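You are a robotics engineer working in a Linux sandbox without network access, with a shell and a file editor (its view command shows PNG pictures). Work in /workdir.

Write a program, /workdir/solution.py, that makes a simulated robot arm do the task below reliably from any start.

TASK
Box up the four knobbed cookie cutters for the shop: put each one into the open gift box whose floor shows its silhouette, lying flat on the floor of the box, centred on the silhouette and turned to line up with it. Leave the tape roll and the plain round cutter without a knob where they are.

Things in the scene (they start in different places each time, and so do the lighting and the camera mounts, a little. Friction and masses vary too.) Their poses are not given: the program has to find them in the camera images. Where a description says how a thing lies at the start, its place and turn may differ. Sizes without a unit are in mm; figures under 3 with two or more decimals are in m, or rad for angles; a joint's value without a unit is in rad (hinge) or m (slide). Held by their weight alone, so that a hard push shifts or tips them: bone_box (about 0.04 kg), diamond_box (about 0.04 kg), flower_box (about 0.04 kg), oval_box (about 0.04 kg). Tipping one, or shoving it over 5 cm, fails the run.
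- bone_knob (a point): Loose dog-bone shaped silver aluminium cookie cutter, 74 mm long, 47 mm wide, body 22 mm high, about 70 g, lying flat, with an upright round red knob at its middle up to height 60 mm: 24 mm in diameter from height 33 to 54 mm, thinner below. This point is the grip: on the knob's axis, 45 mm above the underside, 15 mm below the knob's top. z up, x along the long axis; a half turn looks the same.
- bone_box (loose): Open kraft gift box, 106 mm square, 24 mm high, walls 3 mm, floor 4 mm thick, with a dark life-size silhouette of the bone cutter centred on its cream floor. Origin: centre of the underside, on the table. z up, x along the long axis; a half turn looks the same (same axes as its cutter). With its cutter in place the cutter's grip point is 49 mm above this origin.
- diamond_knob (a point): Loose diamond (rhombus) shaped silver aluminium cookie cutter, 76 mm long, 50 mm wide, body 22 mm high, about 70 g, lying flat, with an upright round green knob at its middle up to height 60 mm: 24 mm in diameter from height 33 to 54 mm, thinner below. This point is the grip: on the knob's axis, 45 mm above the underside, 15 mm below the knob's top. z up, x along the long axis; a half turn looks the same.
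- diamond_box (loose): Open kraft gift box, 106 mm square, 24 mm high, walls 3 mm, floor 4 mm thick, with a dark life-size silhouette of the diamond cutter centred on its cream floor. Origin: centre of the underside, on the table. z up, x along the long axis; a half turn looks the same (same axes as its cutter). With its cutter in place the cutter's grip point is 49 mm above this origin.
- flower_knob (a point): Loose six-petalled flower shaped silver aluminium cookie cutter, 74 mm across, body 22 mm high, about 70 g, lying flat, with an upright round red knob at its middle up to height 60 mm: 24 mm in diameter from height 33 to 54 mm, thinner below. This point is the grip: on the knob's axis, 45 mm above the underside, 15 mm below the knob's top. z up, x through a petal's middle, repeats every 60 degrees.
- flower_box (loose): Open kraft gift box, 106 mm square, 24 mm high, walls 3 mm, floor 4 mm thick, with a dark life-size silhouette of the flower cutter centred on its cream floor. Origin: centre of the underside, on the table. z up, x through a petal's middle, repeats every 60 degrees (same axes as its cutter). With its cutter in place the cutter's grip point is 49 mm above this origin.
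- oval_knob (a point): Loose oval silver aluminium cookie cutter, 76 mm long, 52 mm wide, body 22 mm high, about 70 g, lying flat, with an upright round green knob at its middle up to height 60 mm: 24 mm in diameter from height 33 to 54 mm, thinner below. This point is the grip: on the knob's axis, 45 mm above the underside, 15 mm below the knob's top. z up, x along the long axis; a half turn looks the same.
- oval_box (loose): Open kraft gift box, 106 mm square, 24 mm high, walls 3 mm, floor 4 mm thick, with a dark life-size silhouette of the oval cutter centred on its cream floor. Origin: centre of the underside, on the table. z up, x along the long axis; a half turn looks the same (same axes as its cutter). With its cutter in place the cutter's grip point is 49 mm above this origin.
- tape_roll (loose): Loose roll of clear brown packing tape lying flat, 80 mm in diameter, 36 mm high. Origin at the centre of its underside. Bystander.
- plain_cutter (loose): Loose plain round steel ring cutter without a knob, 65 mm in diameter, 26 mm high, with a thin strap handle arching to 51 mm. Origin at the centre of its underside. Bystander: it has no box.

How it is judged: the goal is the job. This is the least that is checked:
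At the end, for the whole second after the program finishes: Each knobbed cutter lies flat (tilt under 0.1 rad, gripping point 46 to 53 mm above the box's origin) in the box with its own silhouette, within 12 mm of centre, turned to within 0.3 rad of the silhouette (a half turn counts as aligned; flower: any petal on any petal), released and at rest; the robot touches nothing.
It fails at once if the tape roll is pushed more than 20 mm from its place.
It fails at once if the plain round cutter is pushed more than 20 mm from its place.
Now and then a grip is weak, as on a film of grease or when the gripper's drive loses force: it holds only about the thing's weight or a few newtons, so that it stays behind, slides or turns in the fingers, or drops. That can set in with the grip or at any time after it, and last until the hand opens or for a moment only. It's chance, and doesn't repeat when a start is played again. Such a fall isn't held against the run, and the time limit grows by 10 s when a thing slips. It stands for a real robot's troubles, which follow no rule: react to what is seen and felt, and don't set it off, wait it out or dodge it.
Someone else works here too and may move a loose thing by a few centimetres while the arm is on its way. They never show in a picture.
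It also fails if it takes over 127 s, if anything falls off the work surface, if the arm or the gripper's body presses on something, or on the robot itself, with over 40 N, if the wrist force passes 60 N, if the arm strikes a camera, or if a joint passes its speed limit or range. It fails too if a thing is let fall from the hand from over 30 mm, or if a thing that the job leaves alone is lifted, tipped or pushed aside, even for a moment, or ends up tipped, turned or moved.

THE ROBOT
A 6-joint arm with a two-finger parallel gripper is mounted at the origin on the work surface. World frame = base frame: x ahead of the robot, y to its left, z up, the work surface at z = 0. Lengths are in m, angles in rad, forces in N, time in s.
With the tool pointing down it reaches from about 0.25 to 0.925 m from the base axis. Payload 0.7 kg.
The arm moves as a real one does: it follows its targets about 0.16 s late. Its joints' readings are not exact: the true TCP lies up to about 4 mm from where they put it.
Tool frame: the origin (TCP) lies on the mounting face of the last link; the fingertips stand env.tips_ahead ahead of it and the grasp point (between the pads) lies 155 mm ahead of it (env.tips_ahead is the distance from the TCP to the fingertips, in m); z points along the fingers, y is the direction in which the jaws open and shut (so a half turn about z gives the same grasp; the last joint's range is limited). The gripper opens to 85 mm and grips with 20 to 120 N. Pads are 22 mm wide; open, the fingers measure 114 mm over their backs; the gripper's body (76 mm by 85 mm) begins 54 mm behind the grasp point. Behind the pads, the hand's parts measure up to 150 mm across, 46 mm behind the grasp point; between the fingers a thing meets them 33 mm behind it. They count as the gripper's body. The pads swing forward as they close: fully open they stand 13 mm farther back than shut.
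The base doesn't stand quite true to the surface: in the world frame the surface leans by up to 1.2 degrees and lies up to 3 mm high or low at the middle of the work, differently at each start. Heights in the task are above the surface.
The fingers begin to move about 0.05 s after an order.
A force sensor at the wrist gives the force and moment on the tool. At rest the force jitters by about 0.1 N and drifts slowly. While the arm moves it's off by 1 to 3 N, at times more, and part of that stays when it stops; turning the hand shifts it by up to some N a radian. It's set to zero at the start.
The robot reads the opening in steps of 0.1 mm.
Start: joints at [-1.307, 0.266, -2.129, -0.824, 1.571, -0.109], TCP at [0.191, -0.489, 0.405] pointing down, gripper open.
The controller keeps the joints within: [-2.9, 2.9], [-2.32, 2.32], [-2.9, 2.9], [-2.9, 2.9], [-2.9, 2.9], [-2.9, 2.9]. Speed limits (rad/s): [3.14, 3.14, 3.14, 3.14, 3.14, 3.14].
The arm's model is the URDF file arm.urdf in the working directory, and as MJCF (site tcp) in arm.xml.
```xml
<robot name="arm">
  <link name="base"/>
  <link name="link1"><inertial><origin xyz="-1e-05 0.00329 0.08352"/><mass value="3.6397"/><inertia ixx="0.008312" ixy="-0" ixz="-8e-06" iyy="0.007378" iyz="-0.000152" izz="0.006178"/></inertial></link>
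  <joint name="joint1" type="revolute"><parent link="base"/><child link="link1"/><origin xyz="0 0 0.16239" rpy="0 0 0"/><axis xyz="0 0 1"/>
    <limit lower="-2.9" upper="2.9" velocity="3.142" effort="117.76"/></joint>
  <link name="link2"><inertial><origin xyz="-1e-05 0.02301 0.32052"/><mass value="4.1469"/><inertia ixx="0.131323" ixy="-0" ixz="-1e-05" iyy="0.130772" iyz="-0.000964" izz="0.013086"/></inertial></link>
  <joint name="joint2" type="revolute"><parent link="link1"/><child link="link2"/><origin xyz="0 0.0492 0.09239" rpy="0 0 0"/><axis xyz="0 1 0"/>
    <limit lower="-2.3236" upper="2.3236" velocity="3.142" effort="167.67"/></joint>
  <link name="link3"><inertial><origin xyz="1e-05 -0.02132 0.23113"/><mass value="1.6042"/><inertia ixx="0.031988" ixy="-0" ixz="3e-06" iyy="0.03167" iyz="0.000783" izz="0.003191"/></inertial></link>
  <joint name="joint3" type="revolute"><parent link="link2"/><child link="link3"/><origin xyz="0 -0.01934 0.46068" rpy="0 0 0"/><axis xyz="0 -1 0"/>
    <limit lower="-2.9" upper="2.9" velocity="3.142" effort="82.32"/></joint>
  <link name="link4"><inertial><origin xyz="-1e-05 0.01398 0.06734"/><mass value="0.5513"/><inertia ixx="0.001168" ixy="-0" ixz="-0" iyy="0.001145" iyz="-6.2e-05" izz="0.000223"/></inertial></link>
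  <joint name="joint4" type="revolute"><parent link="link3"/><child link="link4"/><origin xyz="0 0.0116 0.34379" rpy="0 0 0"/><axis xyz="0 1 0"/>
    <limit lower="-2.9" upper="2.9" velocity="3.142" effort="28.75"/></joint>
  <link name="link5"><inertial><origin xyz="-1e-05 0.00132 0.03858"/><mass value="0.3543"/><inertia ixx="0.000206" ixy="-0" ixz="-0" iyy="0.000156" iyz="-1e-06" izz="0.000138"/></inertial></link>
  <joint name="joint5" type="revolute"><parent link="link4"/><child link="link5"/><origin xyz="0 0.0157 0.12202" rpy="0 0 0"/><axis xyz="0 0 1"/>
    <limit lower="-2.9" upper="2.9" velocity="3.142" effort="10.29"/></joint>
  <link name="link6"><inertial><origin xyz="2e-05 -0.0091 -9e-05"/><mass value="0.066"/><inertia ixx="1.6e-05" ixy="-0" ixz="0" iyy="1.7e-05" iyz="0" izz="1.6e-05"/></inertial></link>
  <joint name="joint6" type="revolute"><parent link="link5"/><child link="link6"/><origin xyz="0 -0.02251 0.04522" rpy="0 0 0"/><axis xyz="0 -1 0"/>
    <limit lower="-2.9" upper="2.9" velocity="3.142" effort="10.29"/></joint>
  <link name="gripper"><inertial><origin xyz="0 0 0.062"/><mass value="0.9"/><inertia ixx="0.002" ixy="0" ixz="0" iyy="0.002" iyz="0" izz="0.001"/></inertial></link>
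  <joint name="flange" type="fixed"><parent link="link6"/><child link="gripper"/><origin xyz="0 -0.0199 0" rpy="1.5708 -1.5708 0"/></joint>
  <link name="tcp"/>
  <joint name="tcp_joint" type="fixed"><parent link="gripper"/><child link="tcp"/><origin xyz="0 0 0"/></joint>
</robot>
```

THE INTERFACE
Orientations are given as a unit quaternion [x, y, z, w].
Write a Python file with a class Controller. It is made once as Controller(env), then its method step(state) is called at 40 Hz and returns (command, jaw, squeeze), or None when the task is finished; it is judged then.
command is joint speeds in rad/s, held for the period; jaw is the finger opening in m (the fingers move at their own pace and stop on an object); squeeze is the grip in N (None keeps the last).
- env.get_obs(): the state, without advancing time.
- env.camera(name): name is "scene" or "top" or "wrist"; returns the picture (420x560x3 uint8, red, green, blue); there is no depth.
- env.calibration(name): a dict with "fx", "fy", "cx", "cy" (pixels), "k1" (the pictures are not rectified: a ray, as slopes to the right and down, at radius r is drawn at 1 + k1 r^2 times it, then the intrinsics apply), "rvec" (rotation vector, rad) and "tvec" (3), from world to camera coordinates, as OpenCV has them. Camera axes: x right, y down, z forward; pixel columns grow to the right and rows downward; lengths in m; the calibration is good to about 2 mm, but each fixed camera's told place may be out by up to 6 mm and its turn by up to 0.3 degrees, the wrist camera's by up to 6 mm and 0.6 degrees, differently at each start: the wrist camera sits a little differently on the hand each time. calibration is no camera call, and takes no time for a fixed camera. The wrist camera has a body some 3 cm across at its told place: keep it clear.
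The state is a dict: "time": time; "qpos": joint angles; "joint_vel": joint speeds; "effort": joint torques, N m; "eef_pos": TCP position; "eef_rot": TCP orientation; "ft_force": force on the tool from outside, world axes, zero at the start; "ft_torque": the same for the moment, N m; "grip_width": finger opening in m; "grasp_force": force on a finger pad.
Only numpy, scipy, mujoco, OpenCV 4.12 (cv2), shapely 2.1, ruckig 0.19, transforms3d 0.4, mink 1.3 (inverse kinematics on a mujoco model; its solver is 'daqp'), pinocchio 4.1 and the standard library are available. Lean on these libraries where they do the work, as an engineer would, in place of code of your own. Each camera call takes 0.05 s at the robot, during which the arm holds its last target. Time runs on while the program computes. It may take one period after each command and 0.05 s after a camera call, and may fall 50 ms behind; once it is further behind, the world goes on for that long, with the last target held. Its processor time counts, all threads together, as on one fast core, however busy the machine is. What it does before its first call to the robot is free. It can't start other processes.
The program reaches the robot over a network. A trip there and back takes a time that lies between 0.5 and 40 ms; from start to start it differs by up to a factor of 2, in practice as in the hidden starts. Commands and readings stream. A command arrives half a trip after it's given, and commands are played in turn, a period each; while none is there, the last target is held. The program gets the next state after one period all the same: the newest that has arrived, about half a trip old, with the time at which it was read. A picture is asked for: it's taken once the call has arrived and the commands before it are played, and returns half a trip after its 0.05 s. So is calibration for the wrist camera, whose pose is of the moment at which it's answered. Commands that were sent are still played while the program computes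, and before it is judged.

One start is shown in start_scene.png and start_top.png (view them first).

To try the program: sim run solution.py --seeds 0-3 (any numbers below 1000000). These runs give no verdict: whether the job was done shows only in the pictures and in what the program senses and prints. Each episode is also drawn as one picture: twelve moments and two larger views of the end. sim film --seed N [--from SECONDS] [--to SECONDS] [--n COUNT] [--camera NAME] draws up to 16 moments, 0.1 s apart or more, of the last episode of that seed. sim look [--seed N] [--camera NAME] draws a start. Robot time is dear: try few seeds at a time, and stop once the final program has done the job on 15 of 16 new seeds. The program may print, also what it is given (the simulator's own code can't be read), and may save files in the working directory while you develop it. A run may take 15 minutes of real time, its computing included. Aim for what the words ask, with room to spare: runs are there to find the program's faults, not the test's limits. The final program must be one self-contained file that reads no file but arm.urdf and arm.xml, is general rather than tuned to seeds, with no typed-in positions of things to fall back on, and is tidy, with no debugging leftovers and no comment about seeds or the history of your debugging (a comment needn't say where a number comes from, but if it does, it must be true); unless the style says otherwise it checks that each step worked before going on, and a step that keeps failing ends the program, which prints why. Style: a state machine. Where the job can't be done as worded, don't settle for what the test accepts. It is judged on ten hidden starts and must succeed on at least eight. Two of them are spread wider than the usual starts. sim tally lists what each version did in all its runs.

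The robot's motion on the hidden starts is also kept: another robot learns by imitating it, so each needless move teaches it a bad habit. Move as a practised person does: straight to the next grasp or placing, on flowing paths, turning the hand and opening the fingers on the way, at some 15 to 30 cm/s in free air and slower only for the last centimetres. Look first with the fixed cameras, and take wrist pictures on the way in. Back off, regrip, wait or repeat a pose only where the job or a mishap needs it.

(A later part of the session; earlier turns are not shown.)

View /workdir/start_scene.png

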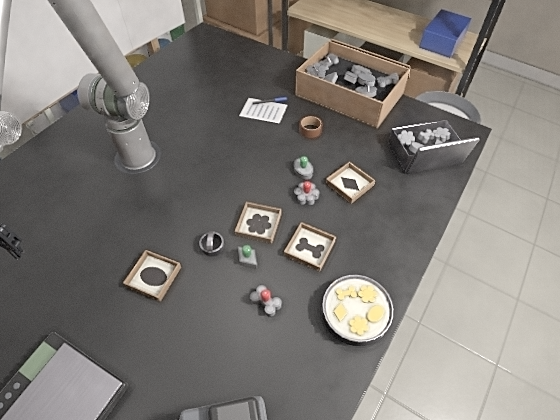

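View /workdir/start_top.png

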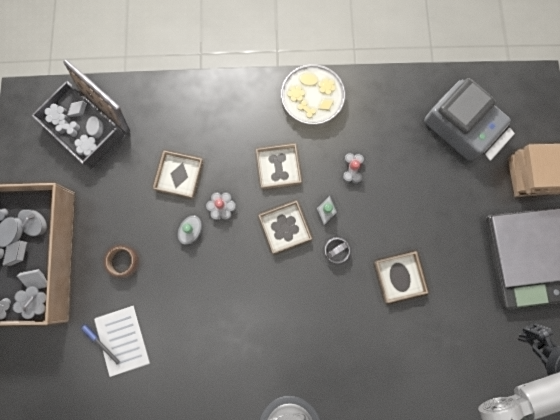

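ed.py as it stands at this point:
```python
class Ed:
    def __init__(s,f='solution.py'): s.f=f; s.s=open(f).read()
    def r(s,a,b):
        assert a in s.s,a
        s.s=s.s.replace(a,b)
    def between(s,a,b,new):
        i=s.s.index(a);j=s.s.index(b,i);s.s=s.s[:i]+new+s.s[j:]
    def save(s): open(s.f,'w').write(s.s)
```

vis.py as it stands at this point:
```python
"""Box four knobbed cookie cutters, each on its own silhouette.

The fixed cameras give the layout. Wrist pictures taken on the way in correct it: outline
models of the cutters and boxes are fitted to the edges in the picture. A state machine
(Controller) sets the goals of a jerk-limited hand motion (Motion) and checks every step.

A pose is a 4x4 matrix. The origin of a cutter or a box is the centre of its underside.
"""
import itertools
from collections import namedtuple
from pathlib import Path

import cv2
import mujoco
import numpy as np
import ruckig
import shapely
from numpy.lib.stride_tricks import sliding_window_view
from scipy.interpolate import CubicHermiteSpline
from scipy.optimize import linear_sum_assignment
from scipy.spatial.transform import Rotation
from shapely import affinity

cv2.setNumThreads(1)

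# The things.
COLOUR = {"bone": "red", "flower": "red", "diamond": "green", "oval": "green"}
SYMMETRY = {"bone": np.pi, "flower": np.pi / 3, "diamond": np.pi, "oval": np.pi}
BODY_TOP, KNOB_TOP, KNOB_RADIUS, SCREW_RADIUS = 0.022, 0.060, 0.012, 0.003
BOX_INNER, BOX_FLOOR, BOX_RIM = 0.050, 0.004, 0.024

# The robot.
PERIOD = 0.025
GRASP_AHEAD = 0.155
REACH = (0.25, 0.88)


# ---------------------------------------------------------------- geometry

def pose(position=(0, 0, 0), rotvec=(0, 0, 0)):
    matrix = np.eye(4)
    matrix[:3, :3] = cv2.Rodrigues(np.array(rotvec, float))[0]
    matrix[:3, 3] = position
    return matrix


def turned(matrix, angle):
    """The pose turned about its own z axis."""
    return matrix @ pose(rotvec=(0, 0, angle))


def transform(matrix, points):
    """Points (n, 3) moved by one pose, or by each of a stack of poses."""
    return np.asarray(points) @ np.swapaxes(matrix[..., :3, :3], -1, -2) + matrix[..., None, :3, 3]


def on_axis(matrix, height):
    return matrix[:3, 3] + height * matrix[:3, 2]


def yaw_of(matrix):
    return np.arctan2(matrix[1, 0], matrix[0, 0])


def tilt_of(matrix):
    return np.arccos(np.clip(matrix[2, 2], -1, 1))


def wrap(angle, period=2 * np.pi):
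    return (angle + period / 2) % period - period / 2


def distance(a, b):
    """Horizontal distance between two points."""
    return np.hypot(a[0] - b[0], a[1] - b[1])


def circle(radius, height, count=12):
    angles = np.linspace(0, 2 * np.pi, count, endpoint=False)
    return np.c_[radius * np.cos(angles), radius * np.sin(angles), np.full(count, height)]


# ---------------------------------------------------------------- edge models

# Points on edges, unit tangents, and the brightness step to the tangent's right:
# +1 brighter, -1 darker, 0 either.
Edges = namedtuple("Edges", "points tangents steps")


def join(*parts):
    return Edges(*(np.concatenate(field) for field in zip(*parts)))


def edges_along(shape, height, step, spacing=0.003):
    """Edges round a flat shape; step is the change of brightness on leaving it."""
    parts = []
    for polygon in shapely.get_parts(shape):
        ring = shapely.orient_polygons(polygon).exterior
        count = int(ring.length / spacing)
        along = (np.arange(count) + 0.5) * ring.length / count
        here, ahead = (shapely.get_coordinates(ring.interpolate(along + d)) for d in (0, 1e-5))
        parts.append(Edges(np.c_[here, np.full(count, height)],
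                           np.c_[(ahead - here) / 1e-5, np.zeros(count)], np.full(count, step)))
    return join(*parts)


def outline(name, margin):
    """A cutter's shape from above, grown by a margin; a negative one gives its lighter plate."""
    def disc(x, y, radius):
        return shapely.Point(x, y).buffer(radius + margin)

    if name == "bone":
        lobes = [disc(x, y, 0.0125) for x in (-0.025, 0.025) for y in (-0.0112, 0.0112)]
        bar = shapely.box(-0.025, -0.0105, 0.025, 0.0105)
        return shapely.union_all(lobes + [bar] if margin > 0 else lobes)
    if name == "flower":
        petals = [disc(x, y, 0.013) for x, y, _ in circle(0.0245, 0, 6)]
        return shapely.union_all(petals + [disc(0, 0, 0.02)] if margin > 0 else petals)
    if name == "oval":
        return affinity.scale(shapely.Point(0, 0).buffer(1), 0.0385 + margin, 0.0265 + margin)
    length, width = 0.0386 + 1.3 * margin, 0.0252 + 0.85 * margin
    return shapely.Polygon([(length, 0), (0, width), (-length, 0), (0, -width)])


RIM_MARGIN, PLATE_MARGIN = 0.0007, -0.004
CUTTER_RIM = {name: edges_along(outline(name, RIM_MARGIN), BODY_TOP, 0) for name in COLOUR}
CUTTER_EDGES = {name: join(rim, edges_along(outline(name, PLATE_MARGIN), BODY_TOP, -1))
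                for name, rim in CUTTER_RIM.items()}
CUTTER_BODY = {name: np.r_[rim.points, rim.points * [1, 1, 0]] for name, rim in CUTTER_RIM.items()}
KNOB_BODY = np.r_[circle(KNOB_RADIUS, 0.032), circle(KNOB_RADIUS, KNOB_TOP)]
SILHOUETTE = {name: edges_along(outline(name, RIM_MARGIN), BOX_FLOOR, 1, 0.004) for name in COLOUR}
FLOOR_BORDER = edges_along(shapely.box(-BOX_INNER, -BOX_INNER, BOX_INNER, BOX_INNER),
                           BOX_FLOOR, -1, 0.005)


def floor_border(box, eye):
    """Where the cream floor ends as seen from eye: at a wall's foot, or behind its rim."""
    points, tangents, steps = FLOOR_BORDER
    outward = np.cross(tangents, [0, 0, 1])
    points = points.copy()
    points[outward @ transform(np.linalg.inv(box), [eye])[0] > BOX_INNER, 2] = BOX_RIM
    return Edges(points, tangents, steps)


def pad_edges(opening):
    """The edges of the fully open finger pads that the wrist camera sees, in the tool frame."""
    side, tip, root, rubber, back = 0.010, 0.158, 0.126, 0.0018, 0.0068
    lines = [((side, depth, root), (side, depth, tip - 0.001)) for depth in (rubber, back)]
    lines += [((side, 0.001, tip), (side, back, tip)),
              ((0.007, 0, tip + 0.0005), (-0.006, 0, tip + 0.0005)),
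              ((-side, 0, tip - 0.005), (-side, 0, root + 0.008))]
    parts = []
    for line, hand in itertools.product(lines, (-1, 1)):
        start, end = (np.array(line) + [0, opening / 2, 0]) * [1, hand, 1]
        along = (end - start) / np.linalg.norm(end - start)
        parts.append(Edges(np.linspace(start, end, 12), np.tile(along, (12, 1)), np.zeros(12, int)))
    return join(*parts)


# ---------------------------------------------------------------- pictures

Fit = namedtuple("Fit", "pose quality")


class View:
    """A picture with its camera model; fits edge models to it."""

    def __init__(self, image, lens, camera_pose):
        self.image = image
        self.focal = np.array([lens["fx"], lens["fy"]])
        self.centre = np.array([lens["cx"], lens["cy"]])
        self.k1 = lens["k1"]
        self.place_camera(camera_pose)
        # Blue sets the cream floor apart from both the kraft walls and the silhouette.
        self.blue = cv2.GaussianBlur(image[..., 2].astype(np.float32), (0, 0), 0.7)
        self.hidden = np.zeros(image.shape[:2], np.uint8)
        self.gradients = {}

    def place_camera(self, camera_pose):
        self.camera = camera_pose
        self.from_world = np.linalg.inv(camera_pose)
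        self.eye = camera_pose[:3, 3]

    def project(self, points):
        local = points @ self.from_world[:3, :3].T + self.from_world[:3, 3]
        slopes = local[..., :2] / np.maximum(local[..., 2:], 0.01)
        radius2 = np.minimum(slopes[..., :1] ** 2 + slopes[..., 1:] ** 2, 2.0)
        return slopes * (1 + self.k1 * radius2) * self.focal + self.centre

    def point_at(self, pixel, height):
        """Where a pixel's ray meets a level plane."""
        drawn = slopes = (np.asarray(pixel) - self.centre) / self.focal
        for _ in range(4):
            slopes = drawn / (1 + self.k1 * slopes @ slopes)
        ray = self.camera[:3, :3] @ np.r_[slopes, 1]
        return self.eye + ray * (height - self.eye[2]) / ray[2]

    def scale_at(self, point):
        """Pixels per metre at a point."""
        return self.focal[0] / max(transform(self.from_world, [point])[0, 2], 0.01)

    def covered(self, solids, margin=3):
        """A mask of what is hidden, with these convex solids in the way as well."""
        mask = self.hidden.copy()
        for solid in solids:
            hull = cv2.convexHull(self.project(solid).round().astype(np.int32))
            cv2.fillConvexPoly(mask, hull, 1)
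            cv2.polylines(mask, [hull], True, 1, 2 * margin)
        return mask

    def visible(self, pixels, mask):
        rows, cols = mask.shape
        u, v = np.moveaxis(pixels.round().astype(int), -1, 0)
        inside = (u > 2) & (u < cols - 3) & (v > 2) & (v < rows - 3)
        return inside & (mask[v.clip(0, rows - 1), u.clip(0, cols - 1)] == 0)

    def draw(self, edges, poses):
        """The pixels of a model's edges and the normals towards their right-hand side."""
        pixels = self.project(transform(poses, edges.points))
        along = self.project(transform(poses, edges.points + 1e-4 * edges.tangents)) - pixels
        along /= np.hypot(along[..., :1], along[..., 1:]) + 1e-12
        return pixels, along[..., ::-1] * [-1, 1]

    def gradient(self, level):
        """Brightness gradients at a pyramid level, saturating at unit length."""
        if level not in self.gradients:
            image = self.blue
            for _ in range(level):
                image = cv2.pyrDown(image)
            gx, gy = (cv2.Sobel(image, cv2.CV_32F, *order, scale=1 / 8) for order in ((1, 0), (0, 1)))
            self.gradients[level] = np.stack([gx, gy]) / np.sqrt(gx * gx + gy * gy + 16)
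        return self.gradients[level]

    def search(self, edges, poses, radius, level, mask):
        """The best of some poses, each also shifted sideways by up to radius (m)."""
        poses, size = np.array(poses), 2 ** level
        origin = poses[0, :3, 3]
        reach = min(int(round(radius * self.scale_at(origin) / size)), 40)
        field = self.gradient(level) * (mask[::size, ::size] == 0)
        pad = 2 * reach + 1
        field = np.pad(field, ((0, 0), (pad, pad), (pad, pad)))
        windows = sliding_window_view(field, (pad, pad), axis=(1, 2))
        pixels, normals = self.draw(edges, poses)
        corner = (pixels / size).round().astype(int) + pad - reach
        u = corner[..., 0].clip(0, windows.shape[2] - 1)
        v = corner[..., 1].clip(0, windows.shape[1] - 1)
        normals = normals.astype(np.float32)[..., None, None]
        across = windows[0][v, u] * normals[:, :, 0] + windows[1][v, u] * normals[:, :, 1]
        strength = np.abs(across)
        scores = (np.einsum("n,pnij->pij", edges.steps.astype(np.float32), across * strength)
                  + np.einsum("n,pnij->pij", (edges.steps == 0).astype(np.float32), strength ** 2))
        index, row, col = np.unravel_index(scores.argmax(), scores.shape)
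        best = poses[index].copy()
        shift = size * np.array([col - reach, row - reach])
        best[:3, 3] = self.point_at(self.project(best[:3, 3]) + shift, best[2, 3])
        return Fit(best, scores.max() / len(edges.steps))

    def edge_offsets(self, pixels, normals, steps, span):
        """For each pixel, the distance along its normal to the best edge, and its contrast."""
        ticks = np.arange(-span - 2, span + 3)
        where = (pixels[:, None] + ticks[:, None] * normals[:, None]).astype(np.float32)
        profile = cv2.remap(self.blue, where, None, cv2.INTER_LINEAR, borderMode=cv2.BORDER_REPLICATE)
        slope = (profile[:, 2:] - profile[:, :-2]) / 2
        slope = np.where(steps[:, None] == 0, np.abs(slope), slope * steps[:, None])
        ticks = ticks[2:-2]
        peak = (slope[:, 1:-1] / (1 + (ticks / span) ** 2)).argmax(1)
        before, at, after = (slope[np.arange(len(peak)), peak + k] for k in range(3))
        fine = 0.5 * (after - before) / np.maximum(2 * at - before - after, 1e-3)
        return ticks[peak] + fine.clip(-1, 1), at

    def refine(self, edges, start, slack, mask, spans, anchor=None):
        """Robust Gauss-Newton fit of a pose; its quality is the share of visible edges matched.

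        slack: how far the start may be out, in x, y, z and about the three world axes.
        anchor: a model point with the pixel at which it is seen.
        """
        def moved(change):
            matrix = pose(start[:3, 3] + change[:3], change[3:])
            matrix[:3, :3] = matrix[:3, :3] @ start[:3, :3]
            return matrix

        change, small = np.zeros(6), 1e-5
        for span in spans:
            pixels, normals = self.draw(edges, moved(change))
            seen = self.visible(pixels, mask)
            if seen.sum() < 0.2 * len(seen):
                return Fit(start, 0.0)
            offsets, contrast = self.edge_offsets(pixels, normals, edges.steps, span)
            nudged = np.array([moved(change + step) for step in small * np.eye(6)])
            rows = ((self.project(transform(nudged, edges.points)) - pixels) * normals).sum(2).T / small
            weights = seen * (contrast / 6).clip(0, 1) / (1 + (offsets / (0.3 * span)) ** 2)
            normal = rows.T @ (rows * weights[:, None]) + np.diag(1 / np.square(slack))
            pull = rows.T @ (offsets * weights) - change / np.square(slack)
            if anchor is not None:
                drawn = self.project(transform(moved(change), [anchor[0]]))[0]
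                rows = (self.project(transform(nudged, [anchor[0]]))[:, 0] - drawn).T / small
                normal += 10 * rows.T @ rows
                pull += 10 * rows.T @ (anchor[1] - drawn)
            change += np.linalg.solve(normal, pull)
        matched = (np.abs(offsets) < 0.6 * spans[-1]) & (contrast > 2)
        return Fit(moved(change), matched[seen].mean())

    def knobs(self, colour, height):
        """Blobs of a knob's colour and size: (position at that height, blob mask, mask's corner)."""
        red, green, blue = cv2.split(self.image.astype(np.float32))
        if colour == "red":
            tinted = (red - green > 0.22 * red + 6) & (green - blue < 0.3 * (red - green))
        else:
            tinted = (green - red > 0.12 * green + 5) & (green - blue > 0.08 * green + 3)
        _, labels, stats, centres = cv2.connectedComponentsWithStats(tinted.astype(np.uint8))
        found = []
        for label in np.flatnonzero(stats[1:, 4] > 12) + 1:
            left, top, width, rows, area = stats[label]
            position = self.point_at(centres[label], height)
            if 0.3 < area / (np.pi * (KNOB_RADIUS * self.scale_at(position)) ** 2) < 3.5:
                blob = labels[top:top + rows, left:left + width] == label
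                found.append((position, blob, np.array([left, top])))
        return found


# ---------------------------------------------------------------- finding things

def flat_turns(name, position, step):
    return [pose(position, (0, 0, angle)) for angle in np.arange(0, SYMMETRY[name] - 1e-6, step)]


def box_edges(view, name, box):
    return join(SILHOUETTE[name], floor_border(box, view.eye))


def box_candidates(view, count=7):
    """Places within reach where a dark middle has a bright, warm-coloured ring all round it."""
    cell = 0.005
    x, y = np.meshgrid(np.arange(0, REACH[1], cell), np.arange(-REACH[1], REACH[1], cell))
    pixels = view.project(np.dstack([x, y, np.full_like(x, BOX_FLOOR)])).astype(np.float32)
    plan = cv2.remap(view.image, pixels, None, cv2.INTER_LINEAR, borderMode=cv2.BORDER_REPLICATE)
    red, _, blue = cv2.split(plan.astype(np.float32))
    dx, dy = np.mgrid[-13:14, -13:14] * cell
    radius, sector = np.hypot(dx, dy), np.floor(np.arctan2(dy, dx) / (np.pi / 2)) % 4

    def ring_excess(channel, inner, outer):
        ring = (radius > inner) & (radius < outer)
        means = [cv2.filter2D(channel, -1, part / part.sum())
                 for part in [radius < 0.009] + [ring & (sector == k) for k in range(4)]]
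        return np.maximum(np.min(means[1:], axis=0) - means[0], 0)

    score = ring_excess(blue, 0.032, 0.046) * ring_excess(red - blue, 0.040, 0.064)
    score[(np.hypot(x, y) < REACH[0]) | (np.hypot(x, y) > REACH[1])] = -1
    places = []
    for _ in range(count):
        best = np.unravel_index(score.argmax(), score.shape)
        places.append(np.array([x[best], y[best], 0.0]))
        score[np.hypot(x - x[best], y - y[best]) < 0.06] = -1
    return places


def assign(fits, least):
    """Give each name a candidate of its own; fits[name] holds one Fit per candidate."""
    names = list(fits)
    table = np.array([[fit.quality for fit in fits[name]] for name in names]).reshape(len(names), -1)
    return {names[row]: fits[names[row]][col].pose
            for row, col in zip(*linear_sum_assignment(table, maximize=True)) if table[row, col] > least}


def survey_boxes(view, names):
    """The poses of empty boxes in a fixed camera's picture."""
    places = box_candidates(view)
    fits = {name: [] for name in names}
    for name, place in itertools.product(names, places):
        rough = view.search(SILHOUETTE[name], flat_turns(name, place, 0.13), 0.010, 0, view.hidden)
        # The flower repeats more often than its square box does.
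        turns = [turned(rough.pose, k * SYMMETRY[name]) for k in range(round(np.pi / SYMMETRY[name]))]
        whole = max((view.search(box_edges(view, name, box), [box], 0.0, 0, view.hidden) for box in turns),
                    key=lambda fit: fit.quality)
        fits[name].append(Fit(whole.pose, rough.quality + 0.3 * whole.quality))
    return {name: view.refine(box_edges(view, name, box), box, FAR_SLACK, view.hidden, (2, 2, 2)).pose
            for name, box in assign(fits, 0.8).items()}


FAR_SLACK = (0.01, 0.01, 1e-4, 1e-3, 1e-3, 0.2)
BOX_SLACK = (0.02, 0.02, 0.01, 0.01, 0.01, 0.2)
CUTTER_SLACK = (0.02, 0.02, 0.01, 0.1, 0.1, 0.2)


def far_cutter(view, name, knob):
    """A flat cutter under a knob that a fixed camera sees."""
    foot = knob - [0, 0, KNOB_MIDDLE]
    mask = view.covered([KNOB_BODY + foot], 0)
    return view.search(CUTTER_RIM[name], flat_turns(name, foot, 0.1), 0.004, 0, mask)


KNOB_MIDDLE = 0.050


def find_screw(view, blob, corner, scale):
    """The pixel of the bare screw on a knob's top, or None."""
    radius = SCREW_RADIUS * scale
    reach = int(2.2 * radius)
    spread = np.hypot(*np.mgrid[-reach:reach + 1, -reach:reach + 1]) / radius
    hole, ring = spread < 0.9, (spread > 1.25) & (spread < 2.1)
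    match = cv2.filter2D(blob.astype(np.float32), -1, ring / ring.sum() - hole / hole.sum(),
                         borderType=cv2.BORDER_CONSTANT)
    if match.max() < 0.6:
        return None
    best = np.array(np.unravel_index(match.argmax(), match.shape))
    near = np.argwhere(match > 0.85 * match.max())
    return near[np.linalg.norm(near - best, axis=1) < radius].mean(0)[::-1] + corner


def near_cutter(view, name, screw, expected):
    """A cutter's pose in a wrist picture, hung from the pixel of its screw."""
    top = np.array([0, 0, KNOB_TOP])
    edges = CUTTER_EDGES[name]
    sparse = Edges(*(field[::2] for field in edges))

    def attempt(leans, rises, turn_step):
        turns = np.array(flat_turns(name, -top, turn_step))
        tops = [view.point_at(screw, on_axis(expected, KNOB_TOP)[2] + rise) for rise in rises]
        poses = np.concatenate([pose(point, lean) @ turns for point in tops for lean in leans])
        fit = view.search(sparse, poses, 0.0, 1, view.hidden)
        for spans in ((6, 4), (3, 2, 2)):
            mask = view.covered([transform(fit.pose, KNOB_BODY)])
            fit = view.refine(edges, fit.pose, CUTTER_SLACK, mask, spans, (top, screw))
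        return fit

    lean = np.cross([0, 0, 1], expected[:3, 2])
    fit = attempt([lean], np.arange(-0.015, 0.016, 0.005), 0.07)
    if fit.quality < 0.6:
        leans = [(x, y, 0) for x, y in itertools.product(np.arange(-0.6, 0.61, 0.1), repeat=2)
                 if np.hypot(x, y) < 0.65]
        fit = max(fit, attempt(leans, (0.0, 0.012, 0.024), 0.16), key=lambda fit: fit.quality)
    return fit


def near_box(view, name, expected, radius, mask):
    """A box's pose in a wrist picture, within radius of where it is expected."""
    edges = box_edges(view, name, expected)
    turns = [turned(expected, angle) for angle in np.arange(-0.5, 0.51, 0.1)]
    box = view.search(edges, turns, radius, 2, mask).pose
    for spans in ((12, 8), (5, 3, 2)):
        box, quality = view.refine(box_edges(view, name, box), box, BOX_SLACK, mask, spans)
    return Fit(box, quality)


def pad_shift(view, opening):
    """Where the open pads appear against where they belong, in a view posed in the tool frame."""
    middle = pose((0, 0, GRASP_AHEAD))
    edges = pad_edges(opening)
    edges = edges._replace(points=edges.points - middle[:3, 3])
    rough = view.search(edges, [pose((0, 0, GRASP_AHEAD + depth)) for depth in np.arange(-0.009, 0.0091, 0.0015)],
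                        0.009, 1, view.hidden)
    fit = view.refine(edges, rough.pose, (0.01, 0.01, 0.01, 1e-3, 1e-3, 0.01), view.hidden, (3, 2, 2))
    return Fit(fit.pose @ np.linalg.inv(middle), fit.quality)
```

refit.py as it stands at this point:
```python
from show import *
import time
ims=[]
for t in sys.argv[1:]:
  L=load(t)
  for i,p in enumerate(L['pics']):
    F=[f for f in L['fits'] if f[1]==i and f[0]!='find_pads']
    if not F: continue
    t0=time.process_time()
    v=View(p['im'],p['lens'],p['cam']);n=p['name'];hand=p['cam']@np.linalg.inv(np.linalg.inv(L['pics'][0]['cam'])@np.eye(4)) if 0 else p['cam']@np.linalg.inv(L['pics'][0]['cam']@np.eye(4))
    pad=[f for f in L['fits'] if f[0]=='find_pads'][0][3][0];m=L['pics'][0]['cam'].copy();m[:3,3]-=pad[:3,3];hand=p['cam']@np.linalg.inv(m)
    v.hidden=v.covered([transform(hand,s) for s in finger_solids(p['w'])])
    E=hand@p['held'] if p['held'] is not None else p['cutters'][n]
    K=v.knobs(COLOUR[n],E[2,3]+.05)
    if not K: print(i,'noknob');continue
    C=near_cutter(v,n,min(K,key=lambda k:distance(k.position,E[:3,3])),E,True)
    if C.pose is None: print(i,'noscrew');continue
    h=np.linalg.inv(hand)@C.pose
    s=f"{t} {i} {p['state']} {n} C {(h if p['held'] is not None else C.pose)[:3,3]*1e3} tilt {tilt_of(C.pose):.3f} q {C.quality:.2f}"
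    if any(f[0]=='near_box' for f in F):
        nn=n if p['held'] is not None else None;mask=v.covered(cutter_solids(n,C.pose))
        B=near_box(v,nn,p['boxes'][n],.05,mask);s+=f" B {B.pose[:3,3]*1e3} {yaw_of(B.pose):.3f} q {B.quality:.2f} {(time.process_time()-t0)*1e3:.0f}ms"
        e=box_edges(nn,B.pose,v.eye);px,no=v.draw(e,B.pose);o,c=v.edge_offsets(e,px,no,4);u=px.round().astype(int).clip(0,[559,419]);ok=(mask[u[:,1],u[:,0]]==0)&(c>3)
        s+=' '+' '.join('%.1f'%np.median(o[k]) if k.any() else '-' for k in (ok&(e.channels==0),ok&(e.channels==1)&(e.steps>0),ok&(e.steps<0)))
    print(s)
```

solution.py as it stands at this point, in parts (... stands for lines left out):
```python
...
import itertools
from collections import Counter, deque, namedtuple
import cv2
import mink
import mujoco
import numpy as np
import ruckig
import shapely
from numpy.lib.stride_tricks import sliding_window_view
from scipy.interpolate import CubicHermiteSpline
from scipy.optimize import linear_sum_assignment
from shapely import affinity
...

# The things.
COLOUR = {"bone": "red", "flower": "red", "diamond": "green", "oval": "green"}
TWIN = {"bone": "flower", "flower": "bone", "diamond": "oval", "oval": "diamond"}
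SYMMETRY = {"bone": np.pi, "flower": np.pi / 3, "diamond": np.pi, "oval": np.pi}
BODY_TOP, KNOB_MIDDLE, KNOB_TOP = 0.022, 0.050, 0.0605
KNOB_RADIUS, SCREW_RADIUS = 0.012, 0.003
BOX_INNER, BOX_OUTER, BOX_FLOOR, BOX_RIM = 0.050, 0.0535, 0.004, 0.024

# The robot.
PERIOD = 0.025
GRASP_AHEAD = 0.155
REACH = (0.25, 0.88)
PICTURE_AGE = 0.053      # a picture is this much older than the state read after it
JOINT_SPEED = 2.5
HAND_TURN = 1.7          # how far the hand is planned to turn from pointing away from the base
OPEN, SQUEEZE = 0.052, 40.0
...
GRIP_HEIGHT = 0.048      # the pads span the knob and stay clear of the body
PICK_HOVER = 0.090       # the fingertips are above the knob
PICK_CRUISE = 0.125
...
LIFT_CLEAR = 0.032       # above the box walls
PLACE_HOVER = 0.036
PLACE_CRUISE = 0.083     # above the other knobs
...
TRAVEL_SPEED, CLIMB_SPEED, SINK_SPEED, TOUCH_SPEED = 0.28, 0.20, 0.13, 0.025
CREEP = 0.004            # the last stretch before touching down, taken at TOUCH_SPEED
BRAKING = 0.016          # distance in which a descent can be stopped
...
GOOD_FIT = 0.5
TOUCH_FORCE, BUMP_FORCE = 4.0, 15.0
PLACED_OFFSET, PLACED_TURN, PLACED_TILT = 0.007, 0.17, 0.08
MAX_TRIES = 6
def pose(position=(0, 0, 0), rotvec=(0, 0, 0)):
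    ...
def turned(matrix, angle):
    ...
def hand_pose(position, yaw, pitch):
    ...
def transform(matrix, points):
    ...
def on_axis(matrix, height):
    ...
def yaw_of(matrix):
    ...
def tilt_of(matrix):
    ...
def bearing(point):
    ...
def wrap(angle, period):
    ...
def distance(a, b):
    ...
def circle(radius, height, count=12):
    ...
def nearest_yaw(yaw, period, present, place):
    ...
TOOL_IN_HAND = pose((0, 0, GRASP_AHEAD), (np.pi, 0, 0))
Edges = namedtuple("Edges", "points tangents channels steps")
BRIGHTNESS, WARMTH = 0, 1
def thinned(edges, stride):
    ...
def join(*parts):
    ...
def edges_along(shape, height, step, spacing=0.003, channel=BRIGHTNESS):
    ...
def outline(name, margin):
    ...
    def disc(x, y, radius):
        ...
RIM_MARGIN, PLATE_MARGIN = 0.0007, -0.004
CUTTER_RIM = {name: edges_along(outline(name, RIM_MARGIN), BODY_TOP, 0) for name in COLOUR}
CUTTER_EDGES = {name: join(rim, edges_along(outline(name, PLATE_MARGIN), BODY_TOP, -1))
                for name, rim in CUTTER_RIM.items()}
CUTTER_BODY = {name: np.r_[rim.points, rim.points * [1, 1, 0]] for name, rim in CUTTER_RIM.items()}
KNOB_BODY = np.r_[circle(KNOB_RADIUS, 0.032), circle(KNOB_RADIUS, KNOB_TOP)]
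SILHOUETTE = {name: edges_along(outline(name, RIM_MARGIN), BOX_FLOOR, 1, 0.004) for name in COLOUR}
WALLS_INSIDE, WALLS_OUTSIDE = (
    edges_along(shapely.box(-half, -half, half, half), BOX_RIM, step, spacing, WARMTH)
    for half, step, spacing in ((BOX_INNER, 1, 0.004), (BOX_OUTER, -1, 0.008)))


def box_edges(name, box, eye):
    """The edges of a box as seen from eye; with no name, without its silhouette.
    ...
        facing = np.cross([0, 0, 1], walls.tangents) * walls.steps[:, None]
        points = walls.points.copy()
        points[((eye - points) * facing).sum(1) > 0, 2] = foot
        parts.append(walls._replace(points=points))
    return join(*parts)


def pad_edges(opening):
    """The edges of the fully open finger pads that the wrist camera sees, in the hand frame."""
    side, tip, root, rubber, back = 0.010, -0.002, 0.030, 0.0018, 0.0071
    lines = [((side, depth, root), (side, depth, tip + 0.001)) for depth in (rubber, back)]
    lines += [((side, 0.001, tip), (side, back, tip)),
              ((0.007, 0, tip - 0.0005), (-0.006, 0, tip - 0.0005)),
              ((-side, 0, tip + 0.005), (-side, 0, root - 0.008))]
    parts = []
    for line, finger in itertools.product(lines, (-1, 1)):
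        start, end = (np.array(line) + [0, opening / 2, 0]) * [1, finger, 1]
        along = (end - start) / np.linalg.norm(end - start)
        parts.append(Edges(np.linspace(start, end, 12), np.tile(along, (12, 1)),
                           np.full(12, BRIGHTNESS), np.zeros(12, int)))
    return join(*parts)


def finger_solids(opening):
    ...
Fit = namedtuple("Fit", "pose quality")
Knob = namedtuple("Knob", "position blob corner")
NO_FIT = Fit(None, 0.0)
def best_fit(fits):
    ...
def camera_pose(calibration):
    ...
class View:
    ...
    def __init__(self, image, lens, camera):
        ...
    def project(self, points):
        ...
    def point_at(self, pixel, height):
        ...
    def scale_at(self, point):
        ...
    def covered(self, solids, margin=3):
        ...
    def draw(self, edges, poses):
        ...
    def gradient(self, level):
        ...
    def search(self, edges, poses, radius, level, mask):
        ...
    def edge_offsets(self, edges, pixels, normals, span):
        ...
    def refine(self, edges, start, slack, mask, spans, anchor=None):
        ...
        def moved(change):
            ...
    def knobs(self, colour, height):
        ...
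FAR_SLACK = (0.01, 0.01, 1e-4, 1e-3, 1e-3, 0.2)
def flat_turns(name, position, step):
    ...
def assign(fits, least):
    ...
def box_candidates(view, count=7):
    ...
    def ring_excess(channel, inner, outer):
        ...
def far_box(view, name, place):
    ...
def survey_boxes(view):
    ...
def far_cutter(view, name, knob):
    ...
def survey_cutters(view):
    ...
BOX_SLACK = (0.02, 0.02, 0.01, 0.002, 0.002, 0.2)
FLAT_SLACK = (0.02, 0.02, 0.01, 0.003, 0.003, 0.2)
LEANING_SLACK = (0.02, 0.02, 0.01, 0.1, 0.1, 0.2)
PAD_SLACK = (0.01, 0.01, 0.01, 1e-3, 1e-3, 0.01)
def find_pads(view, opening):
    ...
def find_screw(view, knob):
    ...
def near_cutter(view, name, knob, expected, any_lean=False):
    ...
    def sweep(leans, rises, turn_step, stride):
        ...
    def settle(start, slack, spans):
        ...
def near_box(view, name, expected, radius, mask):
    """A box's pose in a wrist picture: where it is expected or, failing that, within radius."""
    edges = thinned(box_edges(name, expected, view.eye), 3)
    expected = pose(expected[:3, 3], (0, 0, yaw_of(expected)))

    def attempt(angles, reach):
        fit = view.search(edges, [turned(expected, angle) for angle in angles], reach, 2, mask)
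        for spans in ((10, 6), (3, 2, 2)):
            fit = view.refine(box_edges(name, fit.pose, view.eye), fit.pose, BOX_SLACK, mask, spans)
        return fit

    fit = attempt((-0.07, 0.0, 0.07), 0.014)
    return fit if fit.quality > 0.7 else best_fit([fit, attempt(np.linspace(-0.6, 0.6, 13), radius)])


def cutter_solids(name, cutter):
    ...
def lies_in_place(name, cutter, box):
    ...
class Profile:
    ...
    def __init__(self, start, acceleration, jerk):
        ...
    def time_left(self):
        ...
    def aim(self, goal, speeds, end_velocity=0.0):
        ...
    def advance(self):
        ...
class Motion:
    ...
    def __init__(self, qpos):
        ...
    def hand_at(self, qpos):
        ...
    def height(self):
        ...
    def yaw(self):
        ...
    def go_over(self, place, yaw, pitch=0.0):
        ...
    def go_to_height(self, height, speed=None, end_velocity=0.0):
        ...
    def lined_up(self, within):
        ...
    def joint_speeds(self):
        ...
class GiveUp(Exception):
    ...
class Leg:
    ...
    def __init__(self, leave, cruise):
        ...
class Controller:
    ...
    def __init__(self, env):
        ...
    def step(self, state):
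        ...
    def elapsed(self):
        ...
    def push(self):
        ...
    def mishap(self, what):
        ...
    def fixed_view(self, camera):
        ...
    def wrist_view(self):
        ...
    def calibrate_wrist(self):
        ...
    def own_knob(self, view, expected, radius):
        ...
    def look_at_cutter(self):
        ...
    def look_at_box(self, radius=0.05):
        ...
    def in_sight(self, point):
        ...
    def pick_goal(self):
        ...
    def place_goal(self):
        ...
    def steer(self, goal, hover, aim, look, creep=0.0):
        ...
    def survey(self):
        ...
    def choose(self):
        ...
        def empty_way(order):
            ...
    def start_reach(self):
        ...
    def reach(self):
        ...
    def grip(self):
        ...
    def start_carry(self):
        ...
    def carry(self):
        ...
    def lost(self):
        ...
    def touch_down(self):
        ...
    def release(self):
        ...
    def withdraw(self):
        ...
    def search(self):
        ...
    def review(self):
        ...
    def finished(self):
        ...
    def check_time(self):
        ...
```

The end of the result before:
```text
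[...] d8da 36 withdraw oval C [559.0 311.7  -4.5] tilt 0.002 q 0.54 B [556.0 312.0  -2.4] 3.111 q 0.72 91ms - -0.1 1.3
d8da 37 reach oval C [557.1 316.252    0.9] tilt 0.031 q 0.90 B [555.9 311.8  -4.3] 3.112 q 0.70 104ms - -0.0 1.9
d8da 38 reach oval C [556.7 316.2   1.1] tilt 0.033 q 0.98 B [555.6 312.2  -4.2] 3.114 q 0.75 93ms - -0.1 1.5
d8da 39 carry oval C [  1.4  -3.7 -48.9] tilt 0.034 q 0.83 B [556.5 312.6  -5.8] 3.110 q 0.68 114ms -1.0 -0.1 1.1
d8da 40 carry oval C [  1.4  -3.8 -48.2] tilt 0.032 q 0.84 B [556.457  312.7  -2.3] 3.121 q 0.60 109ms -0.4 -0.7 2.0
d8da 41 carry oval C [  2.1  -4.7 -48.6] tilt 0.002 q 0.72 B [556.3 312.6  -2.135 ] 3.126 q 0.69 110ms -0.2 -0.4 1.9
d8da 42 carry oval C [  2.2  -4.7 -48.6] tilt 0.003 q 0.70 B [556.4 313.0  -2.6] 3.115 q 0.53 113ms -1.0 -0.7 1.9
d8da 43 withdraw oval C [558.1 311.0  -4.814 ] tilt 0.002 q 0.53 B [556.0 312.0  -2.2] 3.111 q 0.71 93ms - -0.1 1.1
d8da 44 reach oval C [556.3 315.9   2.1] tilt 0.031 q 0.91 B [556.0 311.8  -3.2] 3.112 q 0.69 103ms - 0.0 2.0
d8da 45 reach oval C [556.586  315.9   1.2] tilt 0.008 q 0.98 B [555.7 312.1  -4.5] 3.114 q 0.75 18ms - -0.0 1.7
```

```bash
cd /workdir; python3 - <<'E'
from ed import *
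e=Ed()
e.between("WALLS_INSIDE, WALLS_OUTSIDE = (","def pad_edges",'''FLOOR_BORDER = edges_along(shapely.box(-BOX_INNER, -BOX_INNER, BOX_INNER, BOX_INNER),
                           BOX_FLOOR, 1, 0.004, WARMTH)


def box_edges(name, box, eye):
    """The edges in a box as seen from eye; with no name, without its silhouette.

    The floor ends at a wall's foot where the wall's inside is in view, and otherwise at its rim.
    """
    outward = np.cross(FLOOR_BORDER.tangents, [0, 0, 1])
    points = FLOOR_BORDER.points.copy()
    points[outward @ transform(np.linalg.inv(box), [eye])[0] > BOX_INNER, 2] = BOX_RIM
    border = FLOOR_BORDER._replace(points=points)
    return join(SILHOUETTE[name], border) if name else border


''')
e.r("BOX_INNER, BOX_OUTER, BOX_FLOOR, BOX_RIM = 0.050, 0.0535,","BOX_INNER, BOX_FLOOR, BOX_RIM = 0.050,")
e.r("view.eye), 3)","view.eye), 2)")
e.save()
e=Ed('refit.py');e.r(";m[:3,3]-=pad[:3,3]","");e.r("[:3,3]*1e3}","[:3,3].__mul__(1e3).round(1)}");e.r("E,True)","E)");e.save()
E
python3 refit.py 9751 d8da
```

```text
9751 2 reach oval C [446.6 410.1   5.2] tilt 0.003 q 1.00
9751 3 reach oval C [446.6 410.    5.9] tilt 0.005 q 1.00
9751 4 carry oval C [ -0.8  -0.1 -50.6] tilt 0.001 q 0.99 B [435.  229.1   1.4] 2.925 q 0.89 25ms -0.1 0.2 -
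9751 5 carry oval C [ -1.   -0.3 -50.6] tilt 0.002 q 0.88 B [435.7 230.    2.6] 2.914 q 0.88 31ms 0.3 -0.2 -
9751 6 carry oval C [ -0.9  -0.2 -50.5] tilt 0.003 q 0.84 B [435.9 229.2   3.6] 2.912 q 0.92 24ms 0.1 0.0 -
9751 7 carry oval C [ 10.1   2.4 -34.7] tilt 0.001 q 0.55 B [435.8 229.4   3.1] 2.910 q 0.91 23ms - 0.0 -
9751 8 withdraw oval C [441. 227.   7.] tilt 0.003 q 0.87 B [437.4 228.8   4.2] 2.907 q 0.80 24ms - -0.0 -
9751 9 reach flower C [539.8 377.9   5.3] tilt 0.005 q 0.92
9751 10 carry flower C [  0.1   0.5 -50.5] tilt 0.033 q 0.83 B [646.9 212.2   0.8] 2.794 q 1.00 29ms 0.0 -0.1 -
9751 11 carry flower C [  0.2  -0.5 -49.9] tilt 0.006 q 0.77 B [646.9 212.1   2.4] 2.794 q 0.93 25ms -0.1 0.0 -
9751 12 carry flower C [  0.2   0.2 -49.5] tilt 0.027 q 0.79 B [647.5 211.3   3.5] 2.791 q 0.90 25ms -0.4 0.0 -
9751 13 carry flower C [  0.2   0.5 -49.2] tilt 0.035 q 0.75 B [647.2 211.3   3.2] 2.794 q 0.89 25ms -0.4 -0.0 -
9751 14 withdraw flower C [647.1 211.7   6.5] tilt 0.006 q 0.75 B [647.6 211.1   2.4] 2.788 q 0.87 25ms - -0.0 -
9751 15 reach bone C [556.   81.6   3.1] tilt 0.005 q 0.90
9751 16 reach bone C [556.   81.    3.8] tilt 0.002 q 0.95
9751 17 carry bone C [  0.5  -0.3 -51.8] tilt 0.001 q 0.77 B [635.8 -33.3  -2.4] 2.797 q 1.00 30ms 0.3 -0.1 -
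9751 18 carry bone C [  1.   -0.3 -51.6] tilt 0.002 q 0.72 B [636.2 -33.1  -1.5] 2.799 q 0.86 26ms 0.1 -0.0 -
9751 19 withdraw bone C [639.  -33.4   4.9] tilt 0.005 q 0.71 B [639.4 -34.1  -1.5] 2.800 q 0.80 30ms - 0.0 -
9751 20 reach diamond C [ 520.6 -184.1    1. ] tilt 0.006 q 0.99
9751 21 carry diamond C [ -2.2  -0.4 -52.7] tilt 0.002 q 0.75 B [ 564.7 -354.7   -5.3] 0.168 q 1.00 33ms 0.1 -0.0 -
9751 22 carry diamond C [ -2.3  -0.4 -52.8] tilt 0.002 q 0.68 B [ 564.9 -354.7   -4.2] 0.165 q 0.84 33ms -0.1 -0.1 -
9751 23 withdraw diamond C [ 563.1 -357.2   -0.6] tilt 0.003 q 0.82 B [ 565.7 -357.1   -4.9] 0.163 q 0.82 29ms - 0.0 -
d8da 2 reach diamond C [ 382.4 -289.     3.3] tilt 0.003 q 0.99
d8da 3 carry diamond C [ -0.9   0.1 -51.7] tilt 0.001 q 0.85 B [378.3 201.6   3.7] -0.070 q 0.96 25ms -0.3 0.0 -
d8da 4 carry diamond C [ -0.6  -0.3 -50.8] tilt 0.001 q 0.91 B [377.2 202.2  -1.9] -0.062 q 0.92 26ms -0.9 0.1 -
d8da 5 withdraw diamond C [382.6 193.2   4.3] tilt 0.004 q 0.86 B [377.7 201.6   2.1] -0.075 q 0.75 25ms - -0.1 -
d8da 6 reach diamond C [382.7 193.4   6. ] tilt 0.004 q 0.91 B [377.  202.1   1.8] -0.077 q 0.65 53ms - -0.0 -
d8da 7 reach diamond C [382.5 193.8   5.8] tilt 0.004 q 0.96 B [376.7 202.5   0.8] -0.075 q 0.84 25ms - -0.2 -
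d8da 8 carry diamond C [ -1.6  -0.1 -52.5] tilt 0.000 q 0.87 B [377.2 202.1   0.2] -0.072 q 0.84 25ms -0.8 0.0 -
d8da 9 carry diamond C [ -1.6  -0.1 -51.9] tilt 0.000 q 0.91 B [377.4 202.3  -1. ] -0.068 q 0.84 26ms -1.1 0.1 -
d8da 10 withdraw diamond C [383.5 197.5   6.5] tilt 0.005 q 0.80 B [379.9 196.9  25.3] -0.066 q 0.60 43ms - 0.0 -
d8da 11 reach diamond C [384.1 197.9   6.9] tilt 0.005 q 0.85 B [381.  208.8  24.9] -0.061 q 0.65 29ms - -0.1 -
d8da 12 reach diamond C [383.8 198.1   6.4] tilt 0.004 q 0.85 B [376.6 202.4  -0.3] -0.072 q 0.79 20ms - -0.0 -
d8da 13 carry diamond C [ -1.5  -0.1 -52.9] tilt 0.001 q 0.87 B [377.6 201.7  -0.8] -0.072 q 0.87 21ms -0.7 0.1 -
d8da 14 carry diamond C [ -1.5  -0.1 -52.8] tilt 0.001 q 0.87 B [377.5 201.9  -0.5] -0.069 q 0.89 21ms -1.0 0.0 -
d8da 15 withdraw diamond C [380.3 194.6   4.8] tilt 0.003 q 0.94 B [378.9 200.4   4.9] -0.068 q 0.72 22ms - 0.0 -
d8da 16 reach diamond C [380.3 194.8   6.2] tilt 0.004 q 0.90 B [377.2 201.9   1.9] -0.079 q 0.72 26ms - -0.0 -
d8da 17 reach diamond C [379.9 195.1   6.1] tilt 0.004 q 0.97 B [376.3 202.2   0.2] -0.071 q 0.80 21ms - -0.1 -
d8da 18 carry diamond C [ -2.   -0.1 -52.6] tilt 0.000 q 0.93 B [376.8 201.9   0.3] -0.071 q 0.81 19ms -0.6 0.0 -
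d8da 19 carry diamond C [ -2.    0.  -52.4] tilt 0.001 q 0.89 B [376.9 202.   -0.5] -0.073 q 0.75 20ms -0.5 0.0 -
d8da 20 carry diamond C [ -2.2  -0.1 -52.3] tilt 0.001 q 0.93 B [376.9 202.2  -0.7] -0.068 q 0.82 20ms -0.8 0.0 -
d8da 21 withdraw diamond C [378.3 194.2   4.9] tilt 0.003 q 0.92 B [378.8 200.2   6.2] -0.069 q 0.71 25ms - -0.1 -
d8da 22 reach diamond C [378.2 194.3   6. ] tilt 0.004 q 0.95 B [376.8 202.    1.9] -0.078 q 0.76 26ms - -0.1 -
d8da 23 reach diamond C [378.  194.6   6.4] tilt 0.004 q 0.98 B [376.4 202.3   1. ] -0.076 q 0.80 19ms - -0.1 -
d8da 24 carry diamond C [ -1.3  -0.1 -52.3] tilt 0.000 q 0.85 B [376.5 202.1   0.5] -0.073 q 0.75 23ms -0.4 0.0 -
d8da 25 carry diamond C [ -1.4  -0.1 -52.3] tilt 0.001 q 0.89 B [377.  202.1   0.1] -0.071 q 0.67 50ms -0.6 -0.0 -
d8da 26 withdraw diamond C [378.9 193.4   5.4] tilt 0.003 q 0.85 B [380.7 196.3  27. ] -0.067 q 0.61 34ms - 0.0 -
d8da 27 reach diamond C [379.  193.6   4.5] tilt 0.004 q 0.89 B [381.9 209.4  26.9] -0.063 q 0.65 37ms - 0.0 -
d8da 28 reach diamond C [379.1 194.1   5.2] tilt 0.004 q 0.97 B [376.3 202.5   0.4] -0.076 q 0.82 24ms - -0.1 -
d8da 29 carry diamond C [ -1.   -0.1 -52. ] tilt 0.000 q 0.89 B [380.2 197.3  17.7] -0.074 q 0.64 53ms 2.0 -0.1 -
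d8da 30 carry diamond C [ -1.   -0.1 -51.6] tilt 0.001 q 0.91 B [378.7 199.8   9.9] -0.064 q 0.71 25ms 3.1 -0.1 -
d8da 31 withdraw diamond C [378.1 198.8   4.2] tilt 0.003 q 0.94 B [382.9 209.8  27.7] -0.063 q 0.61 40ms - 0.0 -
d8da 32 reach oval C [431.8  58.5   0.1] tilt 0.008 q 0.99
d8da 33 reach oval C [431.6  60.5   1.1] tilt 0.007 q 1.00
d8da 34 carry oval C [ -0.    0.1 -50.9] tilt 0.003 q 0.91 B [556.4 315.   -5.4] 3.116 q 1.00 27ms 0.0 -0.1 -
d8da 35 carry oval C [  0.1  -0.  -51. ] tilt 0.003 q 0.90 B [556.  312.   -5.1] 3.114 q 0.99 29ms -0.1 -0.1 -
d8da 36 withdraw oval C [559.1 311.8  -4.4] tilt 0.003 q 0.58 B [556.4 312.4  -2.8] 3.119 q 0.94 33ms - 0.0 -
d8da 37 reach oval C [559.9 322.4  11.6] tilt 0.005 q 0.57 B [556.2 312.4  -4. ] 3.119 q 0.95 31ms - 0.1 -
d8da 38 reach oval C [559.8 322.1  13.1] tilt 0.005 q 0.61 B [555.7 312.3  -4.5] 3.114 q 0.98 32ms - -0.0 -
d8da 39 carry oval C [ -1.6   1.  -48.7] tilt 0.035 q 0.85 B [556.2 312.7  -4.6] 3.112 q 0.88 34ms -0.0 0.0 -
d8da 40 carry oval C [ -1.5   0.9 -48.4] tilt 0.032 q 0.92 B [556.3 312.3  -4.3] 3.118 q 0.95 33ms -0.4 0.0 -
d8da 41 carry oval C [ -1.3   0.1 -49. ] tilt 0.004 q 0.82 B [556.1 312.2  -4.2] 3.120 q 0.96 22ms -0.4 0.1 -
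d8da 42 carry oval C [ -1.6   1.  -48.5] tilt 0.026 q 0.87 B [556.1 312.5  -4.4] 3.112 q 0.88 28ms -1.1 0.0 -
d8da 43 withdraw oval C [559.2 323.6  13.9] tilt 0.001 q 0.53 B [556.4 312.5  -2.7] 3.120 q 0.92 26ms - 0.0 -
d8da 44 reach oval C [556.3 315.9   2.1] tilt 0.031 q 0.93 B [556.1 312.5  -2.9] 3.115 q 0.93 29ms - 0.1 -
d8da 45 reach oval C [556.6 316.    1.3] tilt 0.008 q 0.98 B [555.8 312.4  -4.6] 3.112 q 0.98 26ms - -0.0 -
```

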